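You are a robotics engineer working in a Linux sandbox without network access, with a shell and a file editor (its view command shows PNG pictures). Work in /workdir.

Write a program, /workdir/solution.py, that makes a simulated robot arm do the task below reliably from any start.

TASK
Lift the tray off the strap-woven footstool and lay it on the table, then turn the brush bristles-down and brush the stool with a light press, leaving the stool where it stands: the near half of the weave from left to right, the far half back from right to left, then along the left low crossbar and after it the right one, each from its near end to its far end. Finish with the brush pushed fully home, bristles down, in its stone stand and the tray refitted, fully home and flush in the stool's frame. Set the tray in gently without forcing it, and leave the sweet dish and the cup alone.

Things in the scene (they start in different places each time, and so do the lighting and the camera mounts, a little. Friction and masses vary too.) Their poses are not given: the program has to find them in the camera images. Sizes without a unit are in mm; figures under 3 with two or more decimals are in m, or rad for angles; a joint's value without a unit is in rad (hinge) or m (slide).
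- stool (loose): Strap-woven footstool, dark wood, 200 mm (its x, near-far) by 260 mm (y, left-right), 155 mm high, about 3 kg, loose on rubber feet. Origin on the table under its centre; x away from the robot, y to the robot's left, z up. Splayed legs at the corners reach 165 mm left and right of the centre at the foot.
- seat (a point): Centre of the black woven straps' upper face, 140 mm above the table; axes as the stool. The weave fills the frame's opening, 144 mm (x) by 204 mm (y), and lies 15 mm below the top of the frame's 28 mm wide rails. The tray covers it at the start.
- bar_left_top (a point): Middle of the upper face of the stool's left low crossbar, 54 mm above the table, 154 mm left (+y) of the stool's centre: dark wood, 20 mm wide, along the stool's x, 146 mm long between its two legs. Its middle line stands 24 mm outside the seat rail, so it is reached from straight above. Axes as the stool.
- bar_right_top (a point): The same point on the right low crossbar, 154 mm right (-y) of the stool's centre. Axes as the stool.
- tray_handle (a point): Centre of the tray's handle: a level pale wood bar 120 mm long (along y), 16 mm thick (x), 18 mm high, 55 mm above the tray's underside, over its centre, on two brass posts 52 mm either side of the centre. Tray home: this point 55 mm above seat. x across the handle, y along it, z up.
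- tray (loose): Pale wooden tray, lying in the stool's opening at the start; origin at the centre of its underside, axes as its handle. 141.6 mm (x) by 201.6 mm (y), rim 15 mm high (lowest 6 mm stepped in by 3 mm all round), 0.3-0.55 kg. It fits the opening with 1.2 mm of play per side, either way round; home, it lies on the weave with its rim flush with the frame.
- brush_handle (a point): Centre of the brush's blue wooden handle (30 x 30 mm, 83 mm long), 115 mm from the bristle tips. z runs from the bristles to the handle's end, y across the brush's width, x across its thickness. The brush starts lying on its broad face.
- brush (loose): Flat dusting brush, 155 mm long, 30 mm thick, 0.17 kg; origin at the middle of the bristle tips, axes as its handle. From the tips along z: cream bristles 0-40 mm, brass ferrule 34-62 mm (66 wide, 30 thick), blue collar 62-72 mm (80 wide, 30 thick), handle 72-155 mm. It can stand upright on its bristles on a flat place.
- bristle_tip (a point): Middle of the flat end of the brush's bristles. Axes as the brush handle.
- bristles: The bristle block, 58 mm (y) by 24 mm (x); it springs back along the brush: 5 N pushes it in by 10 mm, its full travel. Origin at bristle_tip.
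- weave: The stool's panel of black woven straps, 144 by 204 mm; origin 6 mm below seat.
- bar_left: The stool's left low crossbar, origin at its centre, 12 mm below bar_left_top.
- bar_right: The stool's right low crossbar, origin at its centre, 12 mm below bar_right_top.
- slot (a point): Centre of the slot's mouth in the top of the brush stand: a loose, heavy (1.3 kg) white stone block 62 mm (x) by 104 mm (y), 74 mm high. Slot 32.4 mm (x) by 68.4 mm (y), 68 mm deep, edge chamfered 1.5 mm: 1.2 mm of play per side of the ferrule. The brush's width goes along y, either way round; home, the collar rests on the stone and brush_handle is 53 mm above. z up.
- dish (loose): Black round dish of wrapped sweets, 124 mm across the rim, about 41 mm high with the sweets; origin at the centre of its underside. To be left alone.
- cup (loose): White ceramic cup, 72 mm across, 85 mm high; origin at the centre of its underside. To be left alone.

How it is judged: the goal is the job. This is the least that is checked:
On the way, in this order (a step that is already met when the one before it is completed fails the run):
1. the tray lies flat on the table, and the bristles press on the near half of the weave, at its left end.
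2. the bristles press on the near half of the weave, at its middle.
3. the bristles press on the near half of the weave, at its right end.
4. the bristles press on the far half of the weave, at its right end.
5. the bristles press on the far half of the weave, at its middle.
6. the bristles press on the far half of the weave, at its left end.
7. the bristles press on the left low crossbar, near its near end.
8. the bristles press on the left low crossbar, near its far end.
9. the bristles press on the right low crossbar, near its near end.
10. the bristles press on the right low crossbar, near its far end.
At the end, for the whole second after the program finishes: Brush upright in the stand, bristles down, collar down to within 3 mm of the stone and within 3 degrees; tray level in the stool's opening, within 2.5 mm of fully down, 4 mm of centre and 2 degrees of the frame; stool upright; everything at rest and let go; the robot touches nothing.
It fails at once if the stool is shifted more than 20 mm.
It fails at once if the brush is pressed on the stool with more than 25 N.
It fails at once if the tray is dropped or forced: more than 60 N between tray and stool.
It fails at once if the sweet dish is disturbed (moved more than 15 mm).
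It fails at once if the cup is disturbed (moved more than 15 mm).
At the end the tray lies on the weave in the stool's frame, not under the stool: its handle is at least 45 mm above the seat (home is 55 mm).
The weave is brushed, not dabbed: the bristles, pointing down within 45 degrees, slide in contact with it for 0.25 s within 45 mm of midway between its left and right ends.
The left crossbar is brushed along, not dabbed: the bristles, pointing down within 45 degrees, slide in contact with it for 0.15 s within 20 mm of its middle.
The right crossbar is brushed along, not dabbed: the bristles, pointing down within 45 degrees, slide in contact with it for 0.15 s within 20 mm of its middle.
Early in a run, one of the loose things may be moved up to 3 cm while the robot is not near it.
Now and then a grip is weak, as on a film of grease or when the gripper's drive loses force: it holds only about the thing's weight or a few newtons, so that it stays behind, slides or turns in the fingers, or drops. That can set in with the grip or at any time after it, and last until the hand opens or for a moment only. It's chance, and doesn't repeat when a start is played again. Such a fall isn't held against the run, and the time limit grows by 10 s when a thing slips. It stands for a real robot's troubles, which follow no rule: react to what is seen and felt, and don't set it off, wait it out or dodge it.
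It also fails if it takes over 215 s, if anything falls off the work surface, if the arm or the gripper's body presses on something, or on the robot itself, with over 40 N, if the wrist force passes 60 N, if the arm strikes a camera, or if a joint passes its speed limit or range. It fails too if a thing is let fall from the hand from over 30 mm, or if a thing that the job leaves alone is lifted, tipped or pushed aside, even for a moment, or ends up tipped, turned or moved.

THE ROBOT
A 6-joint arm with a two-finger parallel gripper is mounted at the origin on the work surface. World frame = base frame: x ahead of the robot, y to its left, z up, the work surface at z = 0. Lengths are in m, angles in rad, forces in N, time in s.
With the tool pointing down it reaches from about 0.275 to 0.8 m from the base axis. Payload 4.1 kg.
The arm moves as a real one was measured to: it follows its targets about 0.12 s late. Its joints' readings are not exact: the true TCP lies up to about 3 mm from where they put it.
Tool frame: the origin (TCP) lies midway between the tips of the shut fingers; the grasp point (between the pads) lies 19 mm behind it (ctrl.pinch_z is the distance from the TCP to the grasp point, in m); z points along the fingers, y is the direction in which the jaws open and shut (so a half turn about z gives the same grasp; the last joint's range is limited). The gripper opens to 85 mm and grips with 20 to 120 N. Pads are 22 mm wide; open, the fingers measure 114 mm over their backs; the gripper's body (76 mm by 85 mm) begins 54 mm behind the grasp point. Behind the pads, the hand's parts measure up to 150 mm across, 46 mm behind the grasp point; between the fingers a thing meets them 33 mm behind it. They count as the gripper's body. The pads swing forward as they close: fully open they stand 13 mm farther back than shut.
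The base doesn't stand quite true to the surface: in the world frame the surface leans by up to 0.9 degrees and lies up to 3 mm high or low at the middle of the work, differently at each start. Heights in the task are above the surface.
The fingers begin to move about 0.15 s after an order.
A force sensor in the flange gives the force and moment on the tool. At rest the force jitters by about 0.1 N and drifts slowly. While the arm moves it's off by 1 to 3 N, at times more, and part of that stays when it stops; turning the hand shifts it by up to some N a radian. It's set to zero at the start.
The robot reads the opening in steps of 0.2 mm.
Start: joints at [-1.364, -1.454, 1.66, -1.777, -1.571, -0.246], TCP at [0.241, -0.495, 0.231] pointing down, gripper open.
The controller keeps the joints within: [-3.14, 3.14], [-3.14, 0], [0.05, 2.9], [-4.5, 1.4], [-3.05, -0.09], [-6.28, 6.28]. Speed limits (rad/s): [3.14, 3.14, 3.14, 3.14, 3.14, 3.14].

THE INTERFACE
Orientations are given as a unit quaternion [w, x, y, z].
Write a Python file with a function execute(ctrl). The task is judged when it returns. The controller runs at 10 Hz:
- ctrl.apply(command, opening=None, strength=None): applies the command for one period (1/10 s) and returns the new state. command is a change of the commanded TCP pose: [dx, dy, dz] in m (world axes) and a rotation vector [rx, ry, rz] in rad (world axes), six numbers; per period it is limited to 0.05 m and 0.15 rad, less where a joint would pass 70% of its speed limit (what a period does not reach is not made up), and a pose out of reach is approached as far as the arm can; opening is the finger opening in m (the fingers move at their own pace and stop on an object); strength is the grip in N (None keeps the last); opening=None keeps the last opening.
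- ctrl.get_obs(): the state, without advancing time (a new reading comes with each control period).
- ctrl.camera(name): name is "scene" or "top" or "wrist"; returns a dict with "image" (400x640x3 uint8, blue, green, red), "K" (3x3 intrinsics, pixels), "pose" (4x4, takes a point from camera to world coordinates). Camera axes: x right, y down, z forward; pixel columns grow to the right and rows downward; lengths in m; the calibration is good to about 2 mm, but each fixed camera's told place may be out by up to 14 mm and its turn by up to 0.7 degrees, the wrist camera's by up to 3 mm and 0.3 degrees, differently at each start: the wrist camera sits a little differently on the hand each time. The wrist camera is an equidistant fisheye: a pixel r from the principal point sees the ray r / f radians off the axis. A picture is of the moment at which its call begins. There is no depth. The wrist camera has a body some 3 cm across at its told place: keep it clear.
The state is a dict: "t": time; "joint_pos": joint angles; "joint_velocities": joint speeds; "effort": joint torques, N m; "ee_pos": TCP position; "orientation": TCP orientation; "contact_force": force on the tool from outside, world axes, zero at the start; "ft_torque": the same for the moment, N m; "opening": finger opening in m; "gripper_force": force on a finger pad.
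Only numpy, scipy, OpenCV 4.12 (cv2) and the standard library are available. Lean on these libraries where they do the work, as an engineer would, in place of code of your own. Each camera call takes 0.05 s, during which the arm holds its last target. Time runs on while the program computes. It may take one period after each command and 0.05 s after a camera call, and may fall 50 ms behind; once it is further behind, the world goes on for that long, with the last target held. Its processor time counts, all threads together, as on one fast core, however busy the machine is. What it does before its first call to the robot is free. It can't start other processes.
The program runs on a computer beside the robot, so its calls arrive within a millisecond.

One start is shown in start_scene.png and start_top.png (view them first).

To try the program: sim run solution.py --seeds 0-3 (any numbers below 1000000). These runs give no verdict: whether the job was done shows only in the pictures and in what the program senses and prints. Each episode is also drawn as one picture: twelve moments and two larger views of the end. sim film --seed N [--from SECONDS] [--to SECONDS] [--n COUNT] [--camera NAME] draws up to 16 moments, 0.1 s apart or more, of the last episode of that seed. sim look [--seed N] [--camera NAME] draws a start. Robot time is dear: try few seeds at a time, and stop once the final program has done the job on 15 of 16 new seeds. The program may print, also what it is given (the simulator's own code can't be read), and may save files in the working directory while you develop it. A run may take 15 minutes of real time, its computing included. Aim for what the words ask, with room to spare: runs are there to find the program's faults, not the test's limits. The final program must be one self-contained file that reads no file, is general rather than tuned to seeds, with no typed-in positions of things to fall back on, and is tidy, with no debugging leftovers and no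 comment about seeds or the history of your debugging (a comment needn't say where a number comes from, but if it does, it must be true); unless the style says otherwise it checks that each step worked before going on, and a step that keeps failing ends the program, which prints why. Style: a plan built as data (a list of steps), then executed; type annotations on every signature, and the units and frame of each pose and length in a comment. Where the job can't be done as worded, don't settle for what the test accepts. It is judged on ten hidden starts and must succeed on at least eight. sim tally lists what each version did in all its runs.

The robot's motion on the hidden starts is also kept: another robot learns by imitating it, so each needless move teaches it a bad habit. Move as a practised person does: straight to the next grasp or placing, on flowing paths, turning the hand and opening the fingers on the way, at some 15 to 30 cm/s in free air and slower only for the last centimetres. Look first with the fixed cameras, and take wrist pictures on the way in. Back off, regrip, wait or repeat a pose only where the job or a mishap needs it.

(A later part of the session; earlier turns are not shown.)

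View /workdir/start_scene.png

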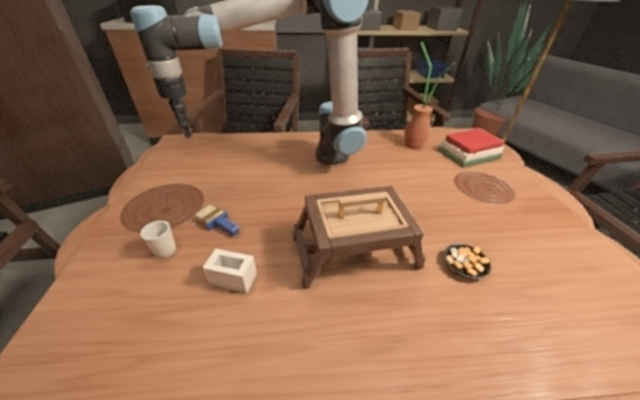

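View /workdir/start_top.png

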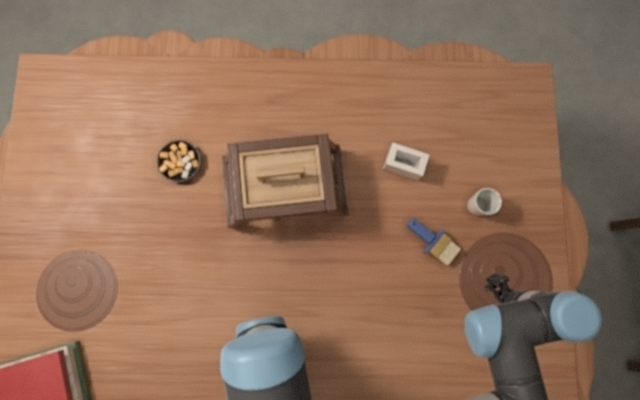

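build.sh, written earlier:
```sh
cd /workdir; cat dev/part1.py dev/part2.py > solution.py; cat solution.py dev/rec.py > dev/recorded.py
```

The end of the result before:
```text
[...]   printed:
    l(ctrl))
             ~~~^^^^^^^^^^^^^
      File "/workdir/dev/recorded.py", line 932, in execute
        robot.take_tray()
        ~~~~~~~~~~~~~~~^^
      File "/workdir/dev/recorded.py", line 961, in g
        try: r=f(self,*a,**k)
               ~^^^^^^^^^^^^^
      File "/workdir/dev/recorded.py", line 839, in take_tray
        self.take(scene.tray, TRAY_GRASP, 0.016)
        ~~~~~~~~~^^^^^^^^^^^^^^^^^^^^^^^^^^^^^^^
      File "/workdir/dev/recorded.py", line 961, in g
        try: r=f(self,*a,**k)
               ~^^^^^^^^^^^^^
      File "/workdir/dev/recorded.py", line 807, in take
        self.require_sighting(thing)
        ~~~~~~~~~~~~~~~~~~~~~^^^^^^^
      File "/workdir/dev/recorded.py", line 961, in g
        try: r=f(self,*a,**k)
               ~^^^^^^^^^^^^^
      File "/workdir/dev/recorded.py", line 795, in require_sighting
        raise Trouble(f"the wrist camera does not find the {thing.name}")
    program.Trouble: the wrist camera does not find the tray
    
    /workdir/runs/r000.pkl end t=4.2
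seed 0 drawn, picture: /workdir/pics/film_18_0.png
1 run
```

```bash
cd /workdir; python3 - <<'E'
import re
s=open('dev/part1.py').read()
a=s.index("COVERED_STOOL = ");b=s.index("TRAY_RIM =")
s=s[:a]+"\n"+s[b:]
s=s.replace("edges=edges(TRAY_RIM, 5, 0.5, TOP))","""edges=edges(TRAY_RIM, 5, 0.5, TOP, False))
SEATED_TRAY = replace(TRAY, height=RAIL, rest=shift(z=SEAT),
                      paint=[(points - SEAT * UP, colour) for points, colour in WOODWORK] + TRAY.paint)""")
s=s.replace("FRAME, OPENING =","SEAT, RAIL, BAR = 0.14, 0.155, 0.054  # heights of the weave, the frame and the crossbars\nFRAME, OPENING =")
s=s.replace("    height=0.155, period=np.pi,\n","    height=RAIL, period=np.pi,\n")
open('dev/part1.py','w').write(s)
s=open('dev/part2.py').read()
s=s.replace("SEAT, RAIL, BAR = 0.14, 0.155, 0.054  # heights of the weave, the frame and the crossbars\n","")
s=s.replace("""        self.stool = Thing('stool', COVERED_STOOL, self.find(COVERED_STOOL, top, 'stool'))
""","""        self.tray = Thing('tray', SEATED_TRAY, self.find(SEATED_TRAY, top, 'tray on the stool'))
        self.stool = Thing('stool', STOOL, self.tray.pose @ shift(z=-SEAT))
""")
s=s.replace("        self.tray = Thing('tray', TRAY, self.stool.pose @ shift(z=SEAT))\n","")
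s=s.replace("""        if scene.stool.shape is COVERED_STOOL:
            self.tray_home = levelled(scene.tray.pose, TRAY)
            scene.stool.shape, scene.stool.pose = STOOL, self.tray_home @ shift(z=-SEAT)
            scene.stool.sighted = self.arm.time
""","""        if scene.tray.shape is SEATED_TRAY:
            self.tray_home = levelled(scene.stool.pose, STOOL) @ shift(z=SEAT)
            scene.tray.shape = TRAY
""")
s=s.replace("""        thing.pose, thing.sighted = fit.pose, self.arm.time
""","""        thing.pose, thing.sighted = fit.pose, self.arm.time
        if shape is SEATED_TRAY:
            self.stool.pose, self.stool.sighted = levelled(fit.pose, shape) @ shift(z=-SEAT), self.arm.time
""")
s=s.replace("""                                             or other is self.stool)]""","""                                             or other is self.stool and thing is not self.tray)]""")
open('dev/part2.py','w').write(s)
E
sh dev/build.sh; sim run dev/recorded.py --seeds 0-0; python3 dev/show.py 1
```

```text
seed 0: stopped at 21.36 s: the force at the wrist passed 60 N (21.36 s)
  peaks (forces smoothed over 0.04 s; joint_speed as a share of its limit): {'wrist_N': 66.1, 'joint_speed': 0.28}
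  printed:
    /workdir/runs/r001.pkl end t=21.4
seed 0 drawn, picture: /workdir/pics/film_19_0.png
1 run
0.00       p1 PADS [ 239.2 -494.6  232.1] [-64.06   0.   180.  ] 156 0.62
0.00       p1 BRUSH [ 429.  -389.    15.1] [-152.51   -0.      0.  ] 223 0.94
0.00 > take_tray
0.00 > take tray 0.016
0.00 > travel
0.35       p2 SEATED_TRAY [558.7 -23.6 140.4] [-13.98   0.    -0.1 ] 66 0.96
0.80       p3 SEATED_TRAY [558.  -23.  140.2] [-13.89   0.01  -0.03] 50 0.93
1.25       p4 SEATED_TRAY [558.  -22.9 140.2] [-13.89   0.     0.  ] 0 0.00
1.70       p5 SEATED_TRAY [558.  -22.9 140.2] [-13.89   0.     0.  ] 0 0.00
2.45 > require_sighting tray
3.05       p8 SEATED_TRAY [553.4 -24.4 141.3] [-14.03  -0.     0.02] 79 1.00
3.50       p9 SEATED_TRAY [553.3 -24.5 141.3] [-14.06  -0.01   0.04] 81 1.00
3.95       p10 SEATED_TRAY [552.9 -24.4 141.2] [-14.04  -0.01   0.04] 74 1.00
4.45       p11 held SEATED_TRAY [ 0.1  0.1 33. ] [-90.   -0.3  -0. ] 70 1.00
4.60       p12 held TRAY [-0.   0.1 32.9] [-90.1  -0.4  -0. ] 70 1.00
4.85 > lay_tray
4.85 > free_spot
4.85 > travel
5.05       p13 held TRAY [-0.1  0.1 32.8] [-90.1  -0.5  -0. ] 70 1.00
5.50       p14 held TRAY [-0.1  0.1 32.9] [-90.1  -0.5  -0.1] 70 1.00
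5.95       p15 held TRAY [-0.1 -0.2 32.9] [-90.1  -0.5  -0.1] 70 0.93
6.40       p16 held TRAY [-0.1 -0.1 33.1] [-90.1  -0.5  -0.1] 70 0.98
6.85       p17 held TRAY [-0.   0.1 33. ] [-90.1  -0.6  -0. ] 70 0.98
7.00 > press 3.5
7.30       p18 held TRAY [-0.   0.2 33. ] [-90.1  -0.7  -0. ] 70 0.98
7.75       p19 held TRAY [ 0.1 -0.1 33. ] [-90.1  -1.1  -0. ] 70 1.00
7.75 < press True
7.75 > let_go
8.50 > take_brush
8.50 > take brush 0.03
8.50 > travel
9.65       p22 BRUSH [ 437.4 -373.1   13.7] [-151.6     0.02    0.01] 223 0.91
10.10       p23 BRUSH [ 437.5 -373.8   12.4] [-151.37    0.04    0.  ] 223 0.91
10.55       p24 BRUSH [ 436.7 -374.4   10.5] [-151.2     0.07    0.  ] 216 0.70
10.65 > require_sighting brush
11.00       p25 BRUSH [ 435.9 -374.3   10.4] [-152.08   -0.01   -0.02] 216 0.80
11.45       p26 BRUSH [ 436.6 -373.6   11.9] [-152.3    -0.05    0.02] 210 0.69
12.05       p27 held BRUSH [ -5.1   0.2 113.3] [-0.  50.8  0. ] 204 0.76
12.20       p28 held BRUSH [ -4.6   0.2 113.4] [-0. 51. -0.] 204 0.75
12.45 > brush_along
12.45 > travel
12.65       p29 held BRUSH [ -4.3   0.3 113.6] [-0. 51.  0.] 204 0.76
13.10       p30 held BRUSH [ -5.2   0.3 114.2] [-0.  49.7  0. ] 204 0.72
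13.55       p31 held BRUSH [ -6.5   0.2 113.2] [-0.  49.1 -0. ] 204 0.79
14.00       p32 held BRUSH [ -7.    0.1 112.6] [-0.1 50.1 -0. ] 204 0.75
14.45       p33 held BRUSH [ -5.3   0.  113.3] [-0.1 50.8 -0.1] 204 0.83
14.60       p33 STOOL [545.4 -58.5  -1. ] [-14.24   0.02  -0.03] 125 0.71
14.90       p34 held BRUSH [ -5.1   0.  113.4] [-0.1 50.8 -0.1] 204 0.89
15.35       p35 held BRUSH [ -4.9   0.  113.4] [-0.1 51.  -0.1] 204 0.75
15.80       p36 held BRUSH [ -4.5   0.1 113.4] [-0.1 51.4 -0.1] 179 0.79
16.25       p37 held BRUSH [ -4.7   0.1 113.4] [-0.1 51.4 -0.1] 179 0.76
16.70       p38 held BRUSH [ -4.7   0.  113.4] [-0.1 51.4 -0.1] 179 0.87
17.15       p39 held BRUSH [ -2.2   0.1 114.4] [-0.1 50.4 -0. ] 179 0.47
17.30 > brush_along
17.60       p40 held BRUSH [ -5.4   0.1 113.2] [-0.1 51.8 -0.1] 173 0.27
18.05       p41 held BRUSH [ -5.2   0.1 113.3] [-0.1 51.4 -0. ] 172 0.23
18.50       p42 held BRUSH [ -4.6   0.  113.8] [-0.1 50.2 -0.1] 179 0.35
18.95       p43 held BRUSH [ -5.2   0.  113.6] [-0.1 51.3 -0. ] 179 0.31
19.40       p44 held BRUSH [ -5.4   0.  114. ] [-0.1 50.6 -0.1] 179 0.29
19.85       p45 held BRUSH [ -5.7   0.  113.8] [-0.1 50.8 -0.1] 179 0.35
20.20 > brush_along
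20.20 > travel
20.30       p46 held BRUSH [ -4.7   0.  114.4] [-0.1 50.5 -0.1] 204 0.34
20.75       p47 held BRUSH [ -5.6   0.  114. ] [-0.1 52.3 -0.1] 204 0.06
21.20       p48 held BRUSH [ -4.6   0.  114.1] [-0.1 49.9 -0. ] 181 0.27
```

```bash
cd /workdir; python3 dev/show.py 1 3.9 8.4 oe; python3 dev/show.py 1 14.9 22 o; cat > dev/pv.py <<'E'
from tools import *
import sys;sys.path.insert(0,'.');import solution as S
r=pickle.load(open('runs/r%03d.pkl'%int(sys.argv[1]),'rb'));ims=[]
for k in map(int,sys.argv[2:]):
    c=r['pics'][k];T=tcp(c['obs']);w=c['name']=='wrist'
    v=S.View(c['image'],c['K'],T@S.inv(r['mount'])@S.inv(T)@c['pose'] if w else c['pose'],w,[(S.hand_boxes(c['obs']['opening']),T)] if w else [])
    im=draw(S,v,[(getattr(S,e[3]),e[4]) for e in r['ev'] if e[2]=='fit' and e[1]==k and hasattr(S,e[3])],2)
    im=cv2.resize(im,(640,400),interpolation=cv2.INTER_AREA) if len(sys.argv)>8 else im[:,160:1120]
    cv2.putText(im,'%d t=%.1f'%(k,c['obs']['t']),(5,20),0,.6,(255,255,255),2);ims.append(im)
cv2.imwrite('pics/z.png',grid(ims,3 if len(sys.argv)>8 else 2))
E
python3 dev/pv.py 1 10 19 26 31 33 34 35 37 39 41 45 48
```

View /workdir/pics/z.png

```text
3.95    [553.3 -24.5 185.2] F[ 2.7 -1.5 -0.1] M[-0.04 -0.09 -0.  ] op32.1 g0
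4.05    [553.3 -24.5 181. ] F[ 3.  -1.4 -0.3] M[-0.04 -0.09 -0.01] op32.1 g0
4.15    [553.2 -24.5 177.5] F[ 3.1 -1.6 -0.2] M[-0.03 -0.1   0.01] op32.1 g0
4.25    [553.1 -24.4 175.3] F[ 3.7 -2.1  0.2] M[-0.06 -0.14  0.  ] op32.1 g0
4.35    [553.  -24.4 174.4] F[ 3.  -2.1 -0.9] M[-0.06 -0.09 -0.  ] op26.0 g0
4.45    [553.  -24.4 174.4] F[ 3.1 -1.4  2.2] M[ 0.04  0.08 -0.03] op15.2 g60
4.60    [552.8 -24.4 174.7] F[ 3.1 -1.6 -5.1] M[-0.06 -0.07  0.01] op15.2 g59
4.75    [552.6 -24.4 178.4] F[ 2.8 -2.6 -5.1] M[-0.04 -0.09  0.01] op15.2 g59
4.85    [552.7 -24.4 184.6] F[ 3.2 -2.6 -5.3] M[-0.05 -0.1  -0.02] op15.2 g59
4.85 > lay_tray
4.85 > free_spot
4.85 > travel
4.95    [551.6 -24.3 193.2] F[ 4.2 -1.8 -5.1] M[-0.09 -0.25  0.01] op15.2 g59
5.05    [545.6 -23.7 203. ] F[ 4.1 -2.3 -4.7] M[-0.06 -0.28 -0.01] op15.2 g59
5.20    [531.8 -22.2 213.3] F[ 4.7 -2.8 -5.7] M[-0.08 -0.35 -0.01] op15.2 g59
5.30    [516.  -20.6 218.7] F[ 5.5 -2.2 -5.2] M[-0.07 -0.31  0.  ] op15.2 g59
5.40    [493.9 -18.3 223.8] F[ 2.4 -1.1 -5.9] M[-0.06 -0.17 -0.01] op15.2 g59
5.50    [469.9 -15.8 227.2] F[ 2.2 -2.5 -4. ] M[-0.04 -0.12  0.  ] op15.2 g59
5.65    [440.9 -12.7 229.1] F[ 4.1 -2.2 -3.3] M[-0.1  -0.41  0.01] op15.2 g59
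5.75    [417.7 -10.3 229.3] F[ 4.  -2.6 -3.7] M[-0.02 -0.2   0.  ] op15.2 g59
5.85    [391.5  -7.6 229.4] F[ 3.5 -2.2 -4.8] M[-0.03 -0.12 -0.  ] op15.2 g59
5.95    [366.   -4.9 228.4] F[ 4.1 -1.6 -2.5] M[-0.03  0.01 -0.  ] op15.2 g59
6.10    [341.8  -2.2 220.9] F[ 3.9 -1.  -2.2] M[-0.05 -0.19 -0.  ] op15.2 g59
6.20    [330.3  -1.1 208.7] F[ 2.6 -1.8 -2.6] M[-0.   -0.04  0.02] op15.2 g59
6.30    [323.1  -0.4 189.2] F[ 0.7 -2.9 -2.9] M[-0.    0.05 -0.01] op15.2 g59
6.40    [321.   -0.3 164. ] F[ 2.3 -1.6 -4.7] M[-0.03 -0.06  0.01] op15.2 g59
6.55    [320.2  -0.1 133.2] F[ 1.5 -2.8 -2.9] M[-0.04 -0.15 -0.  ] op15.2 g59
6.65    [320.3  -0.2 111.9] F[ 4.3 -2.3 -4.7] M[-0.02 -0.14 -0.01] op15.2 g59
6.75    [320.1  -0.1  91.1] F[ 3.  -2.  -4.5] M[-0.01 -0.09  0.  ] op15.2 g59
6.85    [319.9  -0.1  74. ] F[ 4.1 -1.7 -3.8] M[-0.01 -0.11  0.  ] op15.2 g59
7.00    [319.6   0.1  58.8] F[ 2.9 -1.6 -4.1] M[-0.02 -0.12  0.  ] op15.2 g59
7.00 > press 3.5
7.10    [319.7   0.1  51.6] F[ 3.  -1.1 -3.7] M[-0.01 -0.1   0.01] op15.2 g59
7.20    [319.7   0.1  45.5] F[ 3.  -1.1 -4.6] M[-0.   -0.15  0.02] op15.2 g59
7.30    [319.7   0.2  41.3] F[ 3.1 -2.4 -4.8] M[-0.04 -0.12 -0.01] op15.2 g59
7.45    [319.7   0.2  38.6] F[ 3.3 -2.  -4.5] M[-0.04 -0.13 -0.  ] op15.2 g59
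7.55    [319.8   0.2  37.3] F[ 3.6 -1.3 -4.1] M[-0.   -0.13  0.01] op15.2 g59
7.65    [319.8   0.2  36. ] F[ 3.  -2.3 -2.3] M[ 0.01 -0.07  0.02] op15.2 g59
7.75    [320.4  -0.   35.1] F[-7.7  2.2 34.4] M[ 1.23  2.68 -0.01] op15.2 g64
7.75 < press True
7.75 > let_go
7.90    [321.4  -0.4  35.1] F[-6.   1.6 37.9] M[ 1.13  2.41 -0.01] op15.2 g65
8.00    [320.6  -0.1  35. ] F[ 2.5 -1.7 -0.1] M[-0.02 -0.05 -0.02] op21.0 g0
8.10    [320.4  -0.   35.1] F[ 3.5 -1.3  0.3] M[-0.02 -0.12 -0.  ] op35.9 g0
8.20    [320.3  -0.   35.7] F[ 2.9 -1.6 -0.2] M[-0.03 -0.11 -0.01] op45.1 g0
8.30    [320.3   0.   39.2] F[ 3.3 -2.  -0.6] M[-0.05 -0.1   0.01] op45.1 g0
8.40    [320.3   0.1  46.3] F[ 2.7 -1.8 -0.2] M[-0.01 -0.09 -0.01] op45.1 g0
15.05    [531.5  29.8 294.5] F[ 2.4 -3.8  3.7] M[-1.37  0.22 -0.11] op29.2 g60
15.15    [531.9  33.  286.7] F[ 1.8 -2.4  1.7] M[-1.52  0.27 -0.1 ] op29.2 g60
15.25    [532.   34.4 276.4] F[ 3.  -2.5  1.7] M[-1.54  0.27 -0.09] op29.2 g60
15.35    [531.9  34.8 265.5] F[ 3.  -3.6  0.5] M[-1.61  0.29 -0.1 ] op29.2 g60
15.50    [531.9  34.8 255.7] F[ 2.7 -3.4  2.4] M[-1.56  0.28 -0.1 ] op29.2 g60
15.60    [531.9  34.9 252. ] F[ 3.1 -3.4  3.4] M[-1.28  0.31 -0.06] op29.2 g60
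15.70    [531.8  34.4 249.3] F[ 3.4 -1.6  4.9] M[-0.86  0.12 -0.1 ] op29.2 g60
15.80    [531.1  31.5 247.9] F[ 3.1 -1.3  4.8] M[-0.73  0.11 -0.12] op29.2 g60
15.95    [529.4  24.5 247.5] F[ 3.2 -1.   5.3] M[-0.62  0.09 -0.11] op29.2 g60
16.05    [527.3  16.2 247.5] F[ 2.9 -2.2  5.4] M[-0.65  0.11 -0.12] op29.2 g60
16.15    [524.4   4.6 247.5] F[ 3.8 -2.   4.2] M[-0.72  0.11 -0.13] op29.2 g60
16.25    [521.3  -7.8 247.5] F[ 3.3 -3.2  5.4] M[-0.71  0.11 -0.13] op29.2 g60
16.40    [517.6 -22.5 247.5] F[ 2.1 -2.3  5.3] M[-0.69  0.12 -0.13] op29.2 g60
16.50    [514.8 -33.4 247.4] F[ 3.4 -1.7  5.3] M[-0.73  0.11 -0.13] op29.2 g60
16.60    [511.7 -45.7 247.4] F[ 2.6 -2.2  5.1] M[-0.75  0.11 -0.12] op29.2 g60
16.70    [508.5 -58.2 247.4] F[ 2.1 -1.1  4.8] M[-0.76  0.11 -0.1 ] op29.2 g60
16.85    [504.8 -72.9 247.4] F[ 3.3 -1.6  5.6] M[-0.72  0.1  -0.1 ] op29.2 g60
16.95    [502.  -83.8 247.4] F[ 2.8 -3.   4.4] M[-0.8   0.14 -0.13] op29.2 g60
17.05    [499.  -95.8 247.4] F[ 3.7 -2.7  5.4] M[-0.82  0.12 -0.13] op29.2 g60
17.15    [ 496.2 -106.3  247.6] F[4.8 7.1 6.2] M[ 1.6  -0.48 -0.07] op29.2 g60
17.30    [ 493.7 -116.1  247.6] F[4.8 5.9 5. ] M[ 1.37 -0.54 -0.15] op29.2 g61
17.40    [ 493.1 -120.4  247.6] F[1.1 4.8 3.8] M[1.17 0.2  0.48] op29.2 g61
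17.50    [ 495.3 -123.3  247.5] F[1.9 4.6 4.2] M[1.2  0.31 0.5 ] op29.2 g61
17.60    [ 501.1 -125.4  247.6] F[1.2 9.  4.3] M[2.24 0.28 0.76] op29.2 g61
17.75    [ 511.6 -128.3  247.5] F[0.7 7.  5.1] M[1.68 0.33 0.68] op29.2 g61
17.85    [ 522.1 -131.   247.6] F[2.3 7.9 4.6] M[1.78 0.26 0.62] op29.2 g61
17.95    [ 534.1 -134.   247.6] F[1.8 8.7 6.5] M[1.87 0.22 0.59] op29.2 g61
18.05    [ 544.9 -136.7  247.5] F[1.9 7.5 5.7] M[1.9  0.19 0.58] op29.2 g61
18.20    [ 554.6 -139.   247.5] F[1.1 6.3 4.5] M[1.87 0.26 0.63] op29.2 g61
18.30    [ 558.8 -139.6  247.4] F[3.3 4.4 5.1] M[1.17 0.2  0.43] op29.2 g61
18.40    [ 561.7 -137.9  247.3] F[ 2.7 -4.   3.3] M[-1.43  0.28 -0.13] op29.2 g62
18.50    [ 563.8 -132.3  247.2] F[ 1.8 -4.3  3.1] M[-1.41  0.26 -0.1 ] op29.2 g62
18.65    [ 566.6 -121.8  247.3] F[ 1.9 -3.7  2.5] M[-1.43  0.26 -0.09] op29.2 g62
18.75    [ 569.3 -111.4  247.3] F[ 2.7 -4.2  3.8] M[-1.4   0.27 -0.1 ] op29.2 g62
18.85    [572.4 -99.1 247.3] F[ 2.4 -3.1  2.8] M[-1.38  0.26 -0.13] op29.2 g62
18.95    [575.6 -86.6 247.3] F[ 2.8 -3.1  2.5] M[-1.38  0.24 -0.11] op29.2 g62
19.10    [579.2 -71.8 247.3] F[ 2.1 -3.9  3.7] M[-1.38  0.26 -0.09] op29.2 g62
19.20    [582.1 -61.  247.3] F[ 2.1 -3.7  4.4] M[-1.35  0.24 -0.09] op29.2 g62
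19.30    [585.2 -48.7 247.3] F[ 1.1 -3.7  3.4] M[-1.33  0.24 -0.09] op29.2 g62
19.40    [588.4 -36.2 247.3] F[ 2.4 -4.2  2.2] M[-1.33  0.24 -0.09] op29.2 g62
19.55    [592.  -21.5 247.3] F[ 2.4 -4.1  3.1] M[-1.35  0.24 -0.09] op29.2 g62
19.65    [594.8 -10.8 247.3] F[ 2.4 -2.8  4.2] M[-1.29  0.22 -0.09] op29.2 g62
19.75    [597.5   0.  247.3] F[ 1.8 -3.5  3.7] M[-1.26  0.24 -0.09] op29.2 g62
19.85    [599.6   8.5 247.4] F[ 2.1 -3.8  3. ] M[-1.25  0.25 -0.1 ] op29.2 g62
20.00    [601.1  14.9 248.2] F[ 2.8 -3.   2.6] M[-1.38  0.26 -0.08] op29.2 g62
20.10    [601.5  16.6 252.7] F[ 3.  -3.8  0.7] M[-1.65  0.31 -0.11] op29.2 g62
20.20    [601.7  17.1 261.8] F[ 2.6 -3.2  1.3] M[-1.64  0.31 -0.09] op29.2 g62
20.30    [601.2  18.1 274.1] F[ 3.2 -2.9  2. ] M[-1.62  0.24 -0.15] op29.2 g62
20.45    [597.8  24.5 288.6] F[ 2.8 -3.4  0.9] M[-1.7   0.25 -0.2 ] op29.2 g62
20.55    [592.2  35.1 295.3] F[ 3.4 -4.6  1.8] M[-1.62  0.23 -0.19] op29.2 g62
20.65    [583.2  51.9 299.1] F[ 3.8 -4.5  1.9] M[-1.59  0.22 -0.17] op29.2 g62
20.75    [572.4  72.  299.3] F[ 1.  -2.7  1.3] M[-1.45  0.3  -0.05] op29.2 g62
20.90    [561.8  91.5 294.2] F[ 2.7 -3.5  1.5] M[-1.5   0.25 -0.11] op29.2 g62
21.00    [557.1 100.1 285.2] F[ 1.8 -2.7  2.7] M[-1.41  0.29 -0.05] op29.2 g62
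21.10    [554.4 105.2 270.8] F[ 3.3 -2.   2.9] M[-1.42  0.31 -0.04] op29.2 g62
21.20    [553.7 106.4 252.1] F[ 2.8 -3.3  3.3] M[-1.53  0.28 -0.07] op29.2 g62
21.35    [554.9 107.2 232.1] F[-18.7 -14.1 101.4] M[16.23  0.57  3.95] op29.2 g71
```

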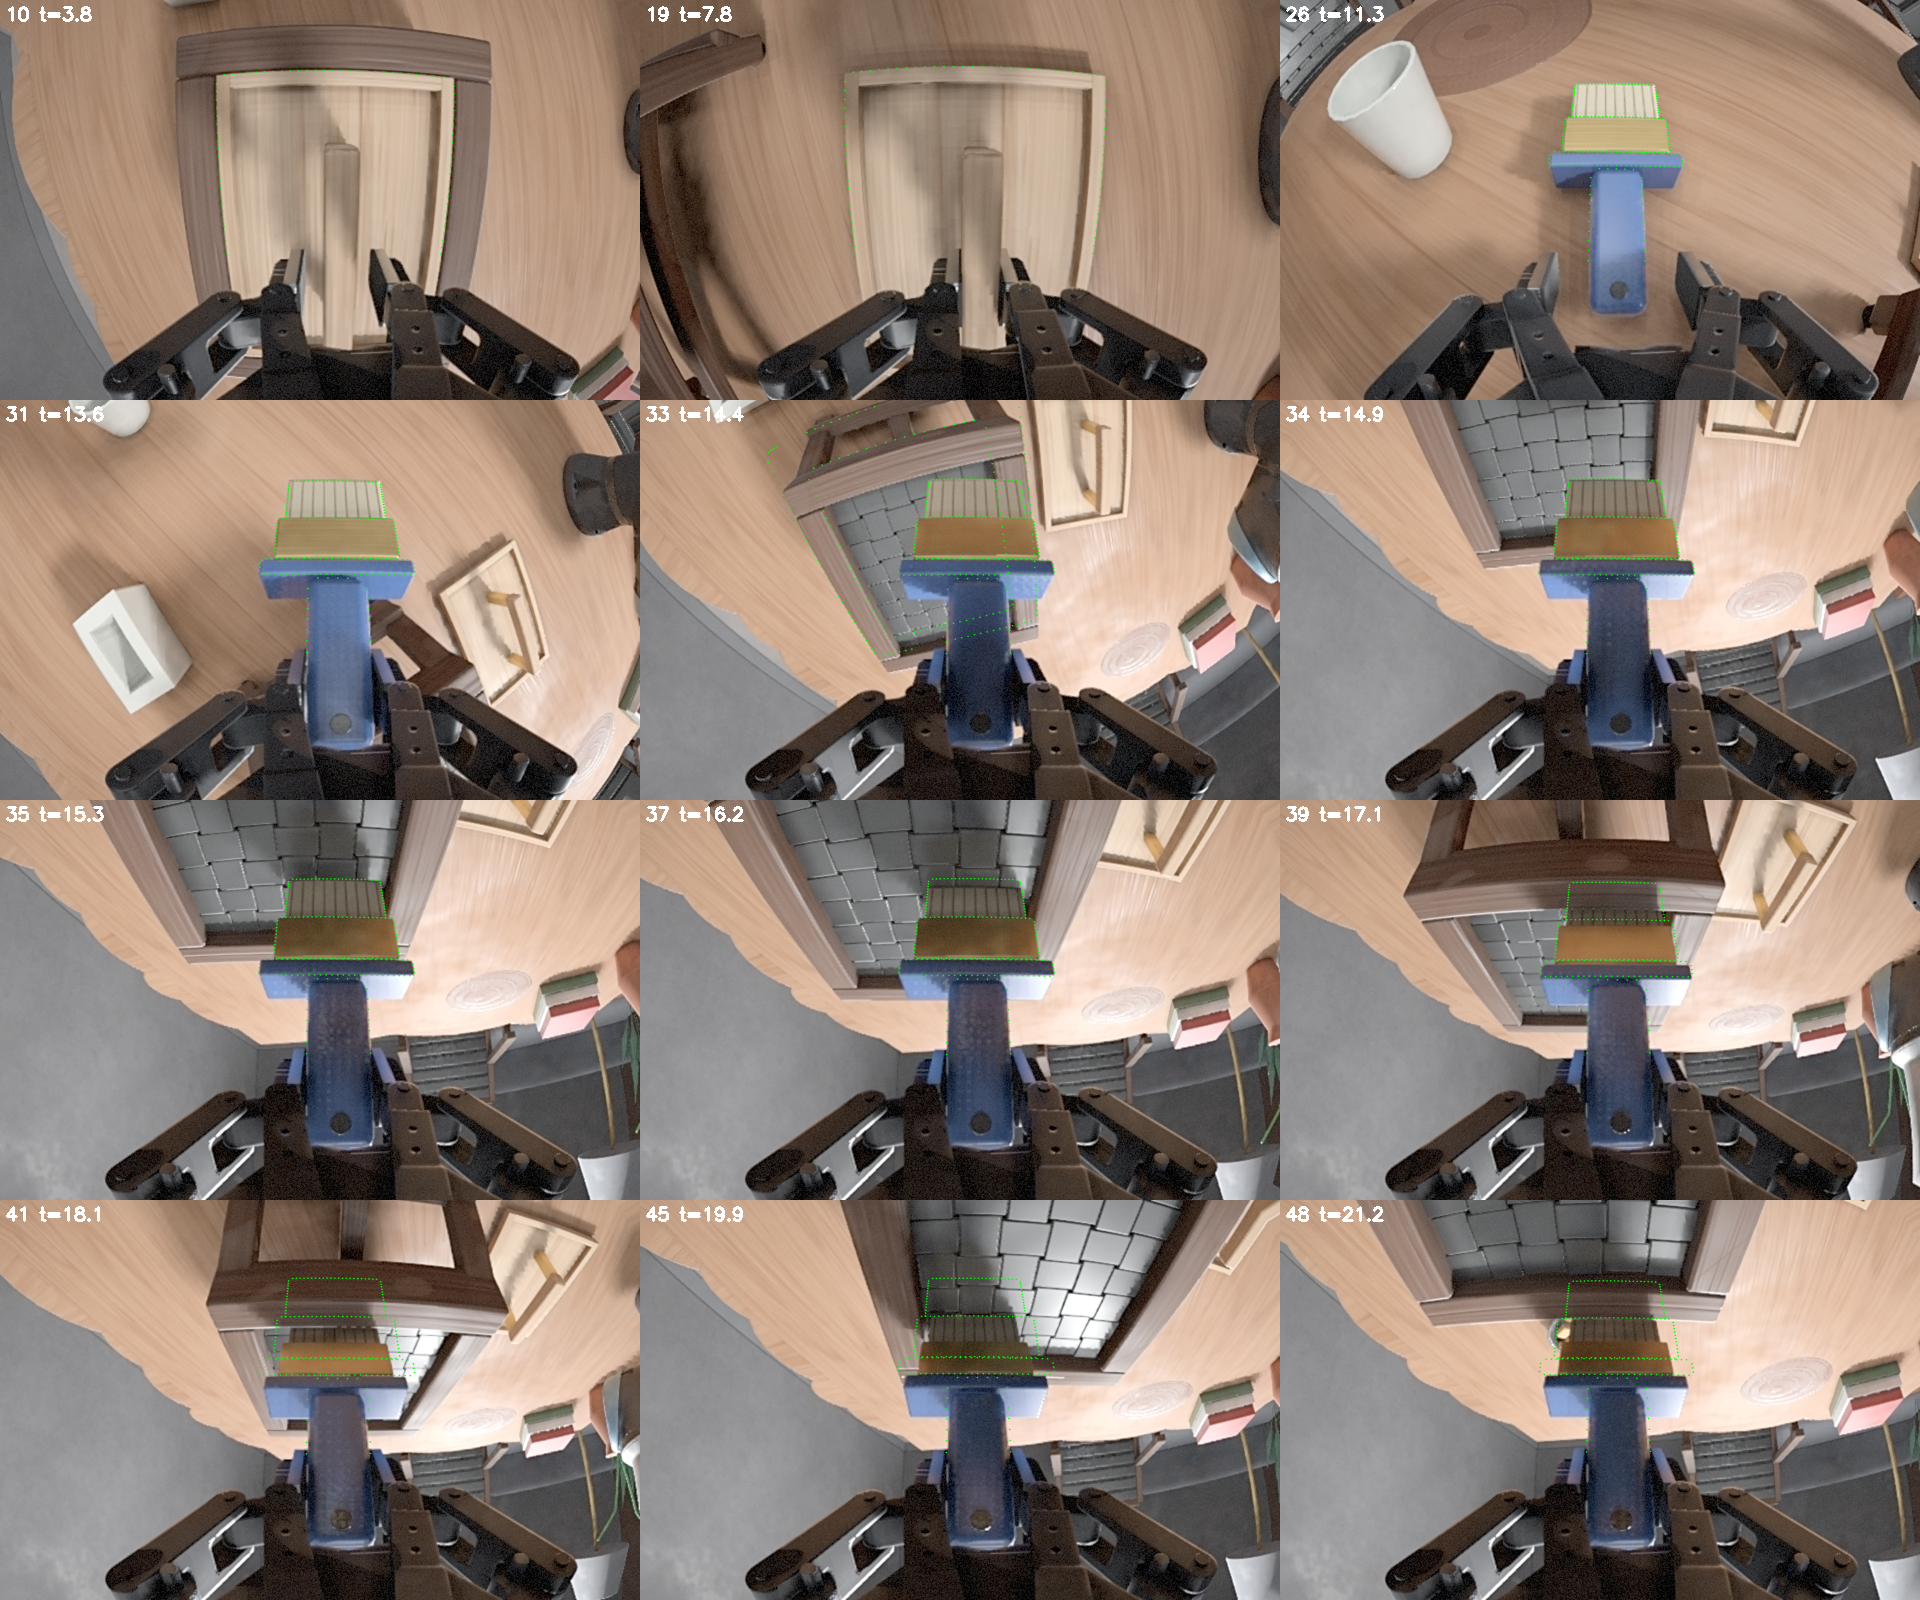

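```bash
cd /workdir; cat > dev/t7.py <<'E'
from tools import *
import sys;sys.path.insert(0,'.');import solution as S
r=pickle.load(open('runs/r001.pkl','rb'));log,pics=pickle.load(open('dev/fly.pkl','rb'));W=[c for c in pics if c['name']=='wrist']
def view(c):
    T=tcp(c['obs']);return S.View(c['image'],c['K'],T@S.inv(r['mount'])@S.inv(T)@c['pose'],True)
T=r['pics'][12]['poses']['stool']
def ortho(v,o,a,b,na,nb):
    xs,ys=np.meshgrid(np.arange(*na,1/3),np.arange(*nb,1/3));g=np.array(o)+xs[...,None]*np.array(a)+ys[...,None]*np.array(b)
    im=(255*(v.sample(v.project(S.carry(T,g/1e3)))/263)**.55).astype(np.uint8);im[::60,::2]=(0,255,0);im[::2,::60]=(0,255,0);return im
ims=[ortho(view(c),(0,0,155),(1,0,0),(0,1,0),(-120,120),(-160,160)) for c in (r['pics'][33],r['pics'][39],W[8])]
a=np.hstack(ims)
ims=[ortho(view(c),(0,-130,0),(1,0,0),(0,0,-1),(-120,120),(-160,0)) for c in (W[27],)]+[ortho(view(c),(0,0,54),(1,0,0),(0,1,0),(-120,120),(-220,-60)) for c in (W[27],)]+[ortho(view(c),(-100,0,0),(0,1,0),(0,0,-1),(-220,20),(-160,0)) for c in (r['pics'][21],)]
cv2.imwrite('pics/z.png',np.vstack([a,np.hstack(ims)]))
E
python3 dev/t7.py
```

View /workdir/pics/z.png

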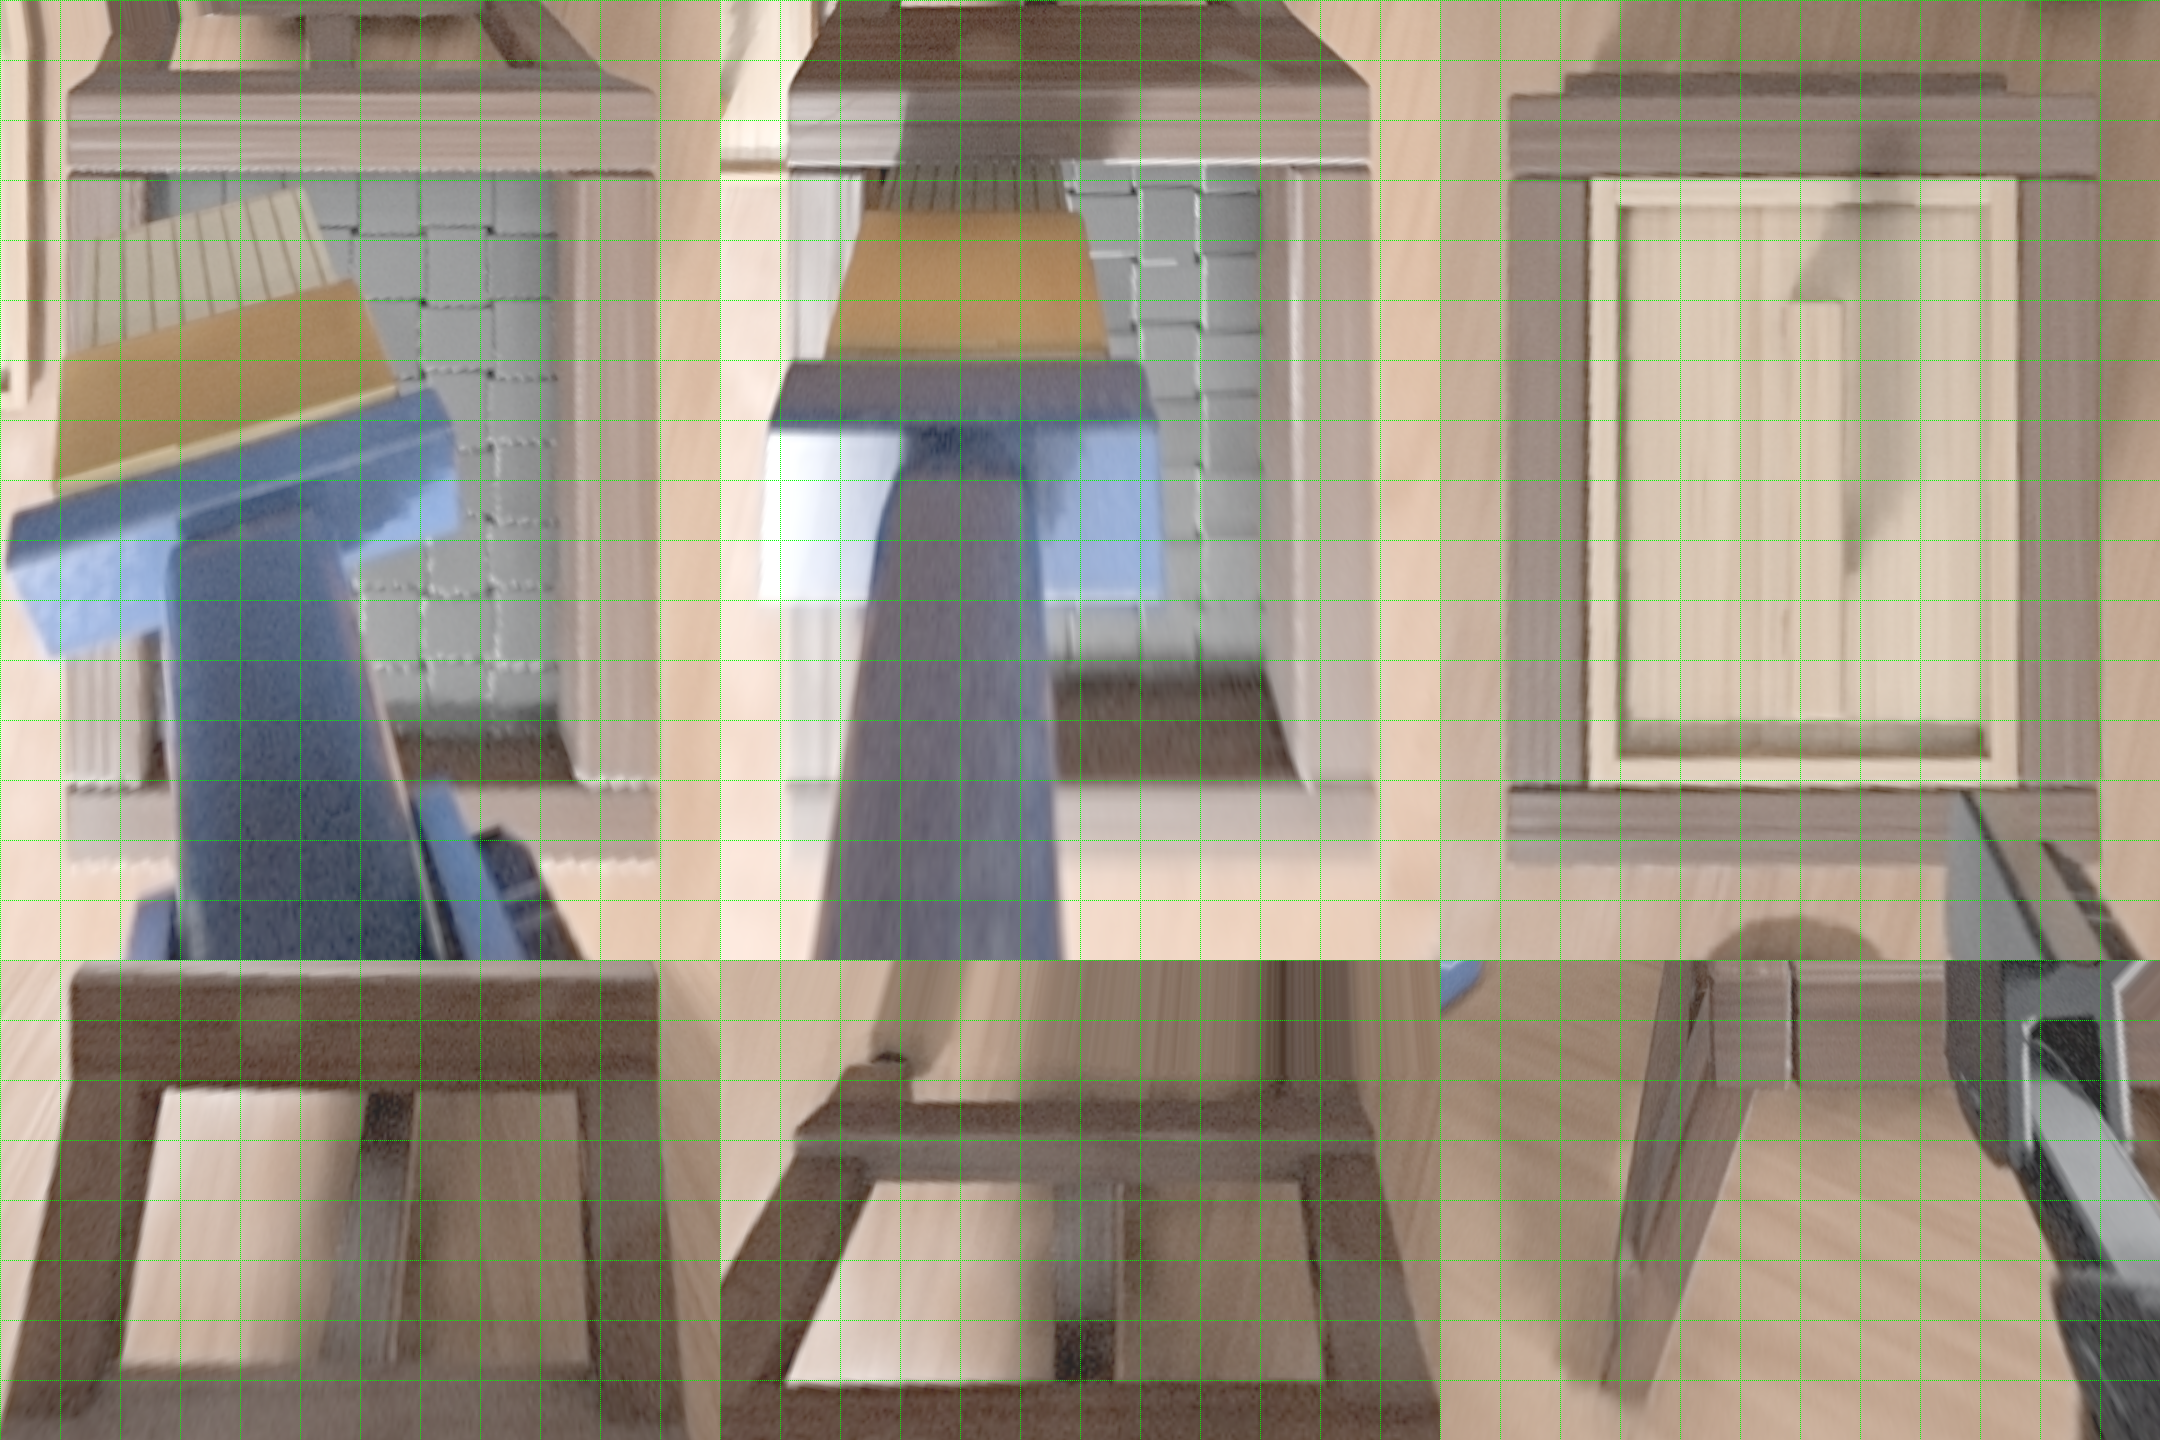

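```bash
cd /workdir; python3 dev/show.py 1 11.3 12.6 o; cat > dev/t8.py <<'E'
from tools import *
import sys;sys.path.insert(0,'.');import solution as S
r=pickle.load(open('runs/r001.pkl','rb'));ims=[]
D=[pickle.load(open('data/start_%02d.pkl'%k,'rb'))['wrist'] for k in (1,5,6)]
for c in [r['pics'][k] for k in (8,16,19,21,31,33,39,41,45)]+D:
    v=S.View(c['image'],c['K'],c['pose'],True);f=S.log_colour(cv2.GaussianBlur(v.pixels,(0,0),1.5))-v.table_colour
    im=c['image']//2;im[f[...,2]>.6]=(160,60,0);im[f[...,2]>.75]=(255,120,0)
    p=(f[...,0]>-.35)&(f[...,2]<.3);im[p&(f[...,1]>.035)]=(0,140,140);im[p&(f[...,1]>.06)]=(0,255,255);ims.append(im);print(v.table_colour*100)
cv2.imwrite('pics/z.png',grid(ims,3))
E
python3 dev/t8.py
```

View /workdir/pics/z.png

```text
11.45    [ 475.3 -353.3   17.8] F[ 3.3 -7.1 -3.5] M[ 0.39 -1.05  0.18] op46.0 g0
11.55    [ 471.9 -355.2   13.3] F[ 2.9 -6.5 -3.2] M[ 0.4  -1.04  0.17] op46.0 g0
11.65    [ 469.1 -356.6    9.7] F[ 3.3 -6.9 -2.2] M[ 0.38 -1.05  0.17] op46.0 g0
11.75    [ 467.2 -357.6    7.3] F[ 3.3 -7.6 -2.8] M[ 0.37 -1.05  0.17] op46.0 g0
11.85    [ 466.1 -358.1    6. ] F[ 3.1 -7.1 -3. ] M[ 0.4  -1.07  0.17] op46.0 g0
11.95    [ 465.9 -358.3    5.7] F[ 3.9 -6.8 -3.4] M[ 0.38 -1.07  0.2 ] op40.0 g0
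12.05    [ 465.9 -358.4    5.8] F[ 3.9 -6.7 -3.4] M[ 0.39 -1.15  0.26] op29.2 g60
12.20    [ 465.7 -358.2    6.2] F[ 3.4 -6.5 -5.1] M[ 0.6  -1.43  0.13] op29.2 g60
12.35    [ 465.7 -358.1   10.1] F[ 3.  -6.1 -5.3] M[ 0.58 -1.41  0.14] op29.2 g60
12.45    [ 465.7 -358.1   16.5] F[ 1.9 -6.6 -4.7] M[ 0.58 -1.42  0.17] op29.2 g60
12.55    [ 465.9 -357.3   26.4] F[ 2.9 -6.1 -4.7] M[ 0.55 -1.44  0.19] op29.2 g60
[477.9  -3.4 -50.7]
[463.5  -3.7 -49.3]
[465.4  -3.5 -52. ]
[475.4  -3.5 -50.7]
[487.5  -3.2 -52. ]
[498.4  -3.5 -47.4]
[496.3  -3.8 -43.9]
[499.7  -3.5 -47.8]
[506.9  -4.1 -40.3]
[481.2  -6.  -46.2]
[480.4  -2.5 -43.7]
[482.8   1.3 -49.1]
```

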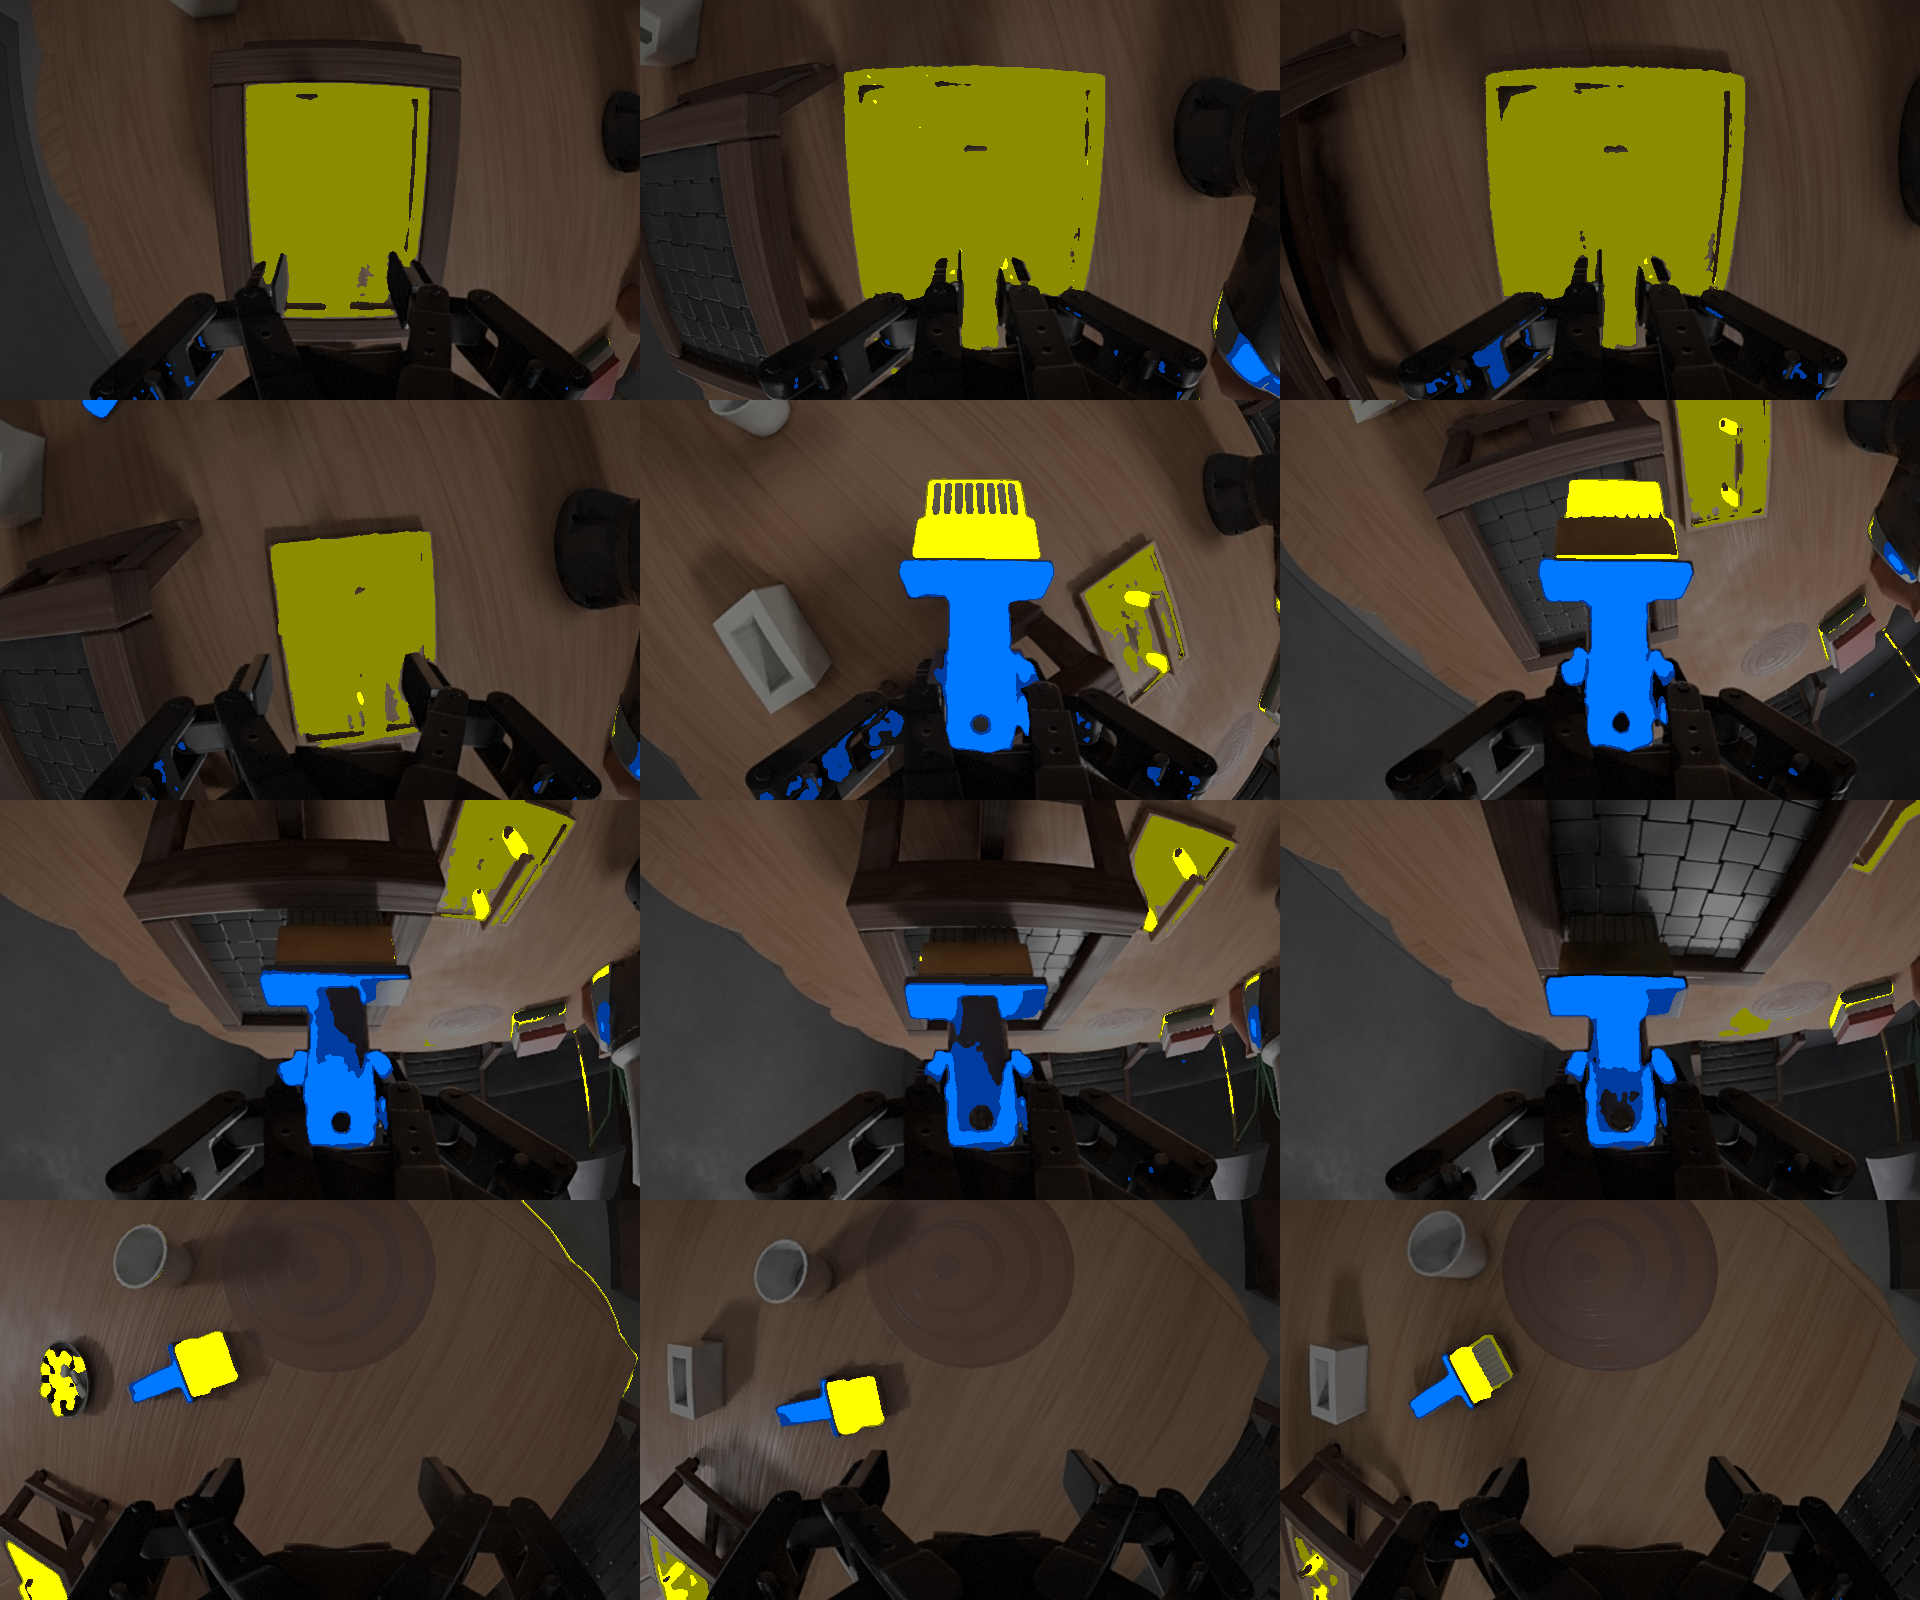

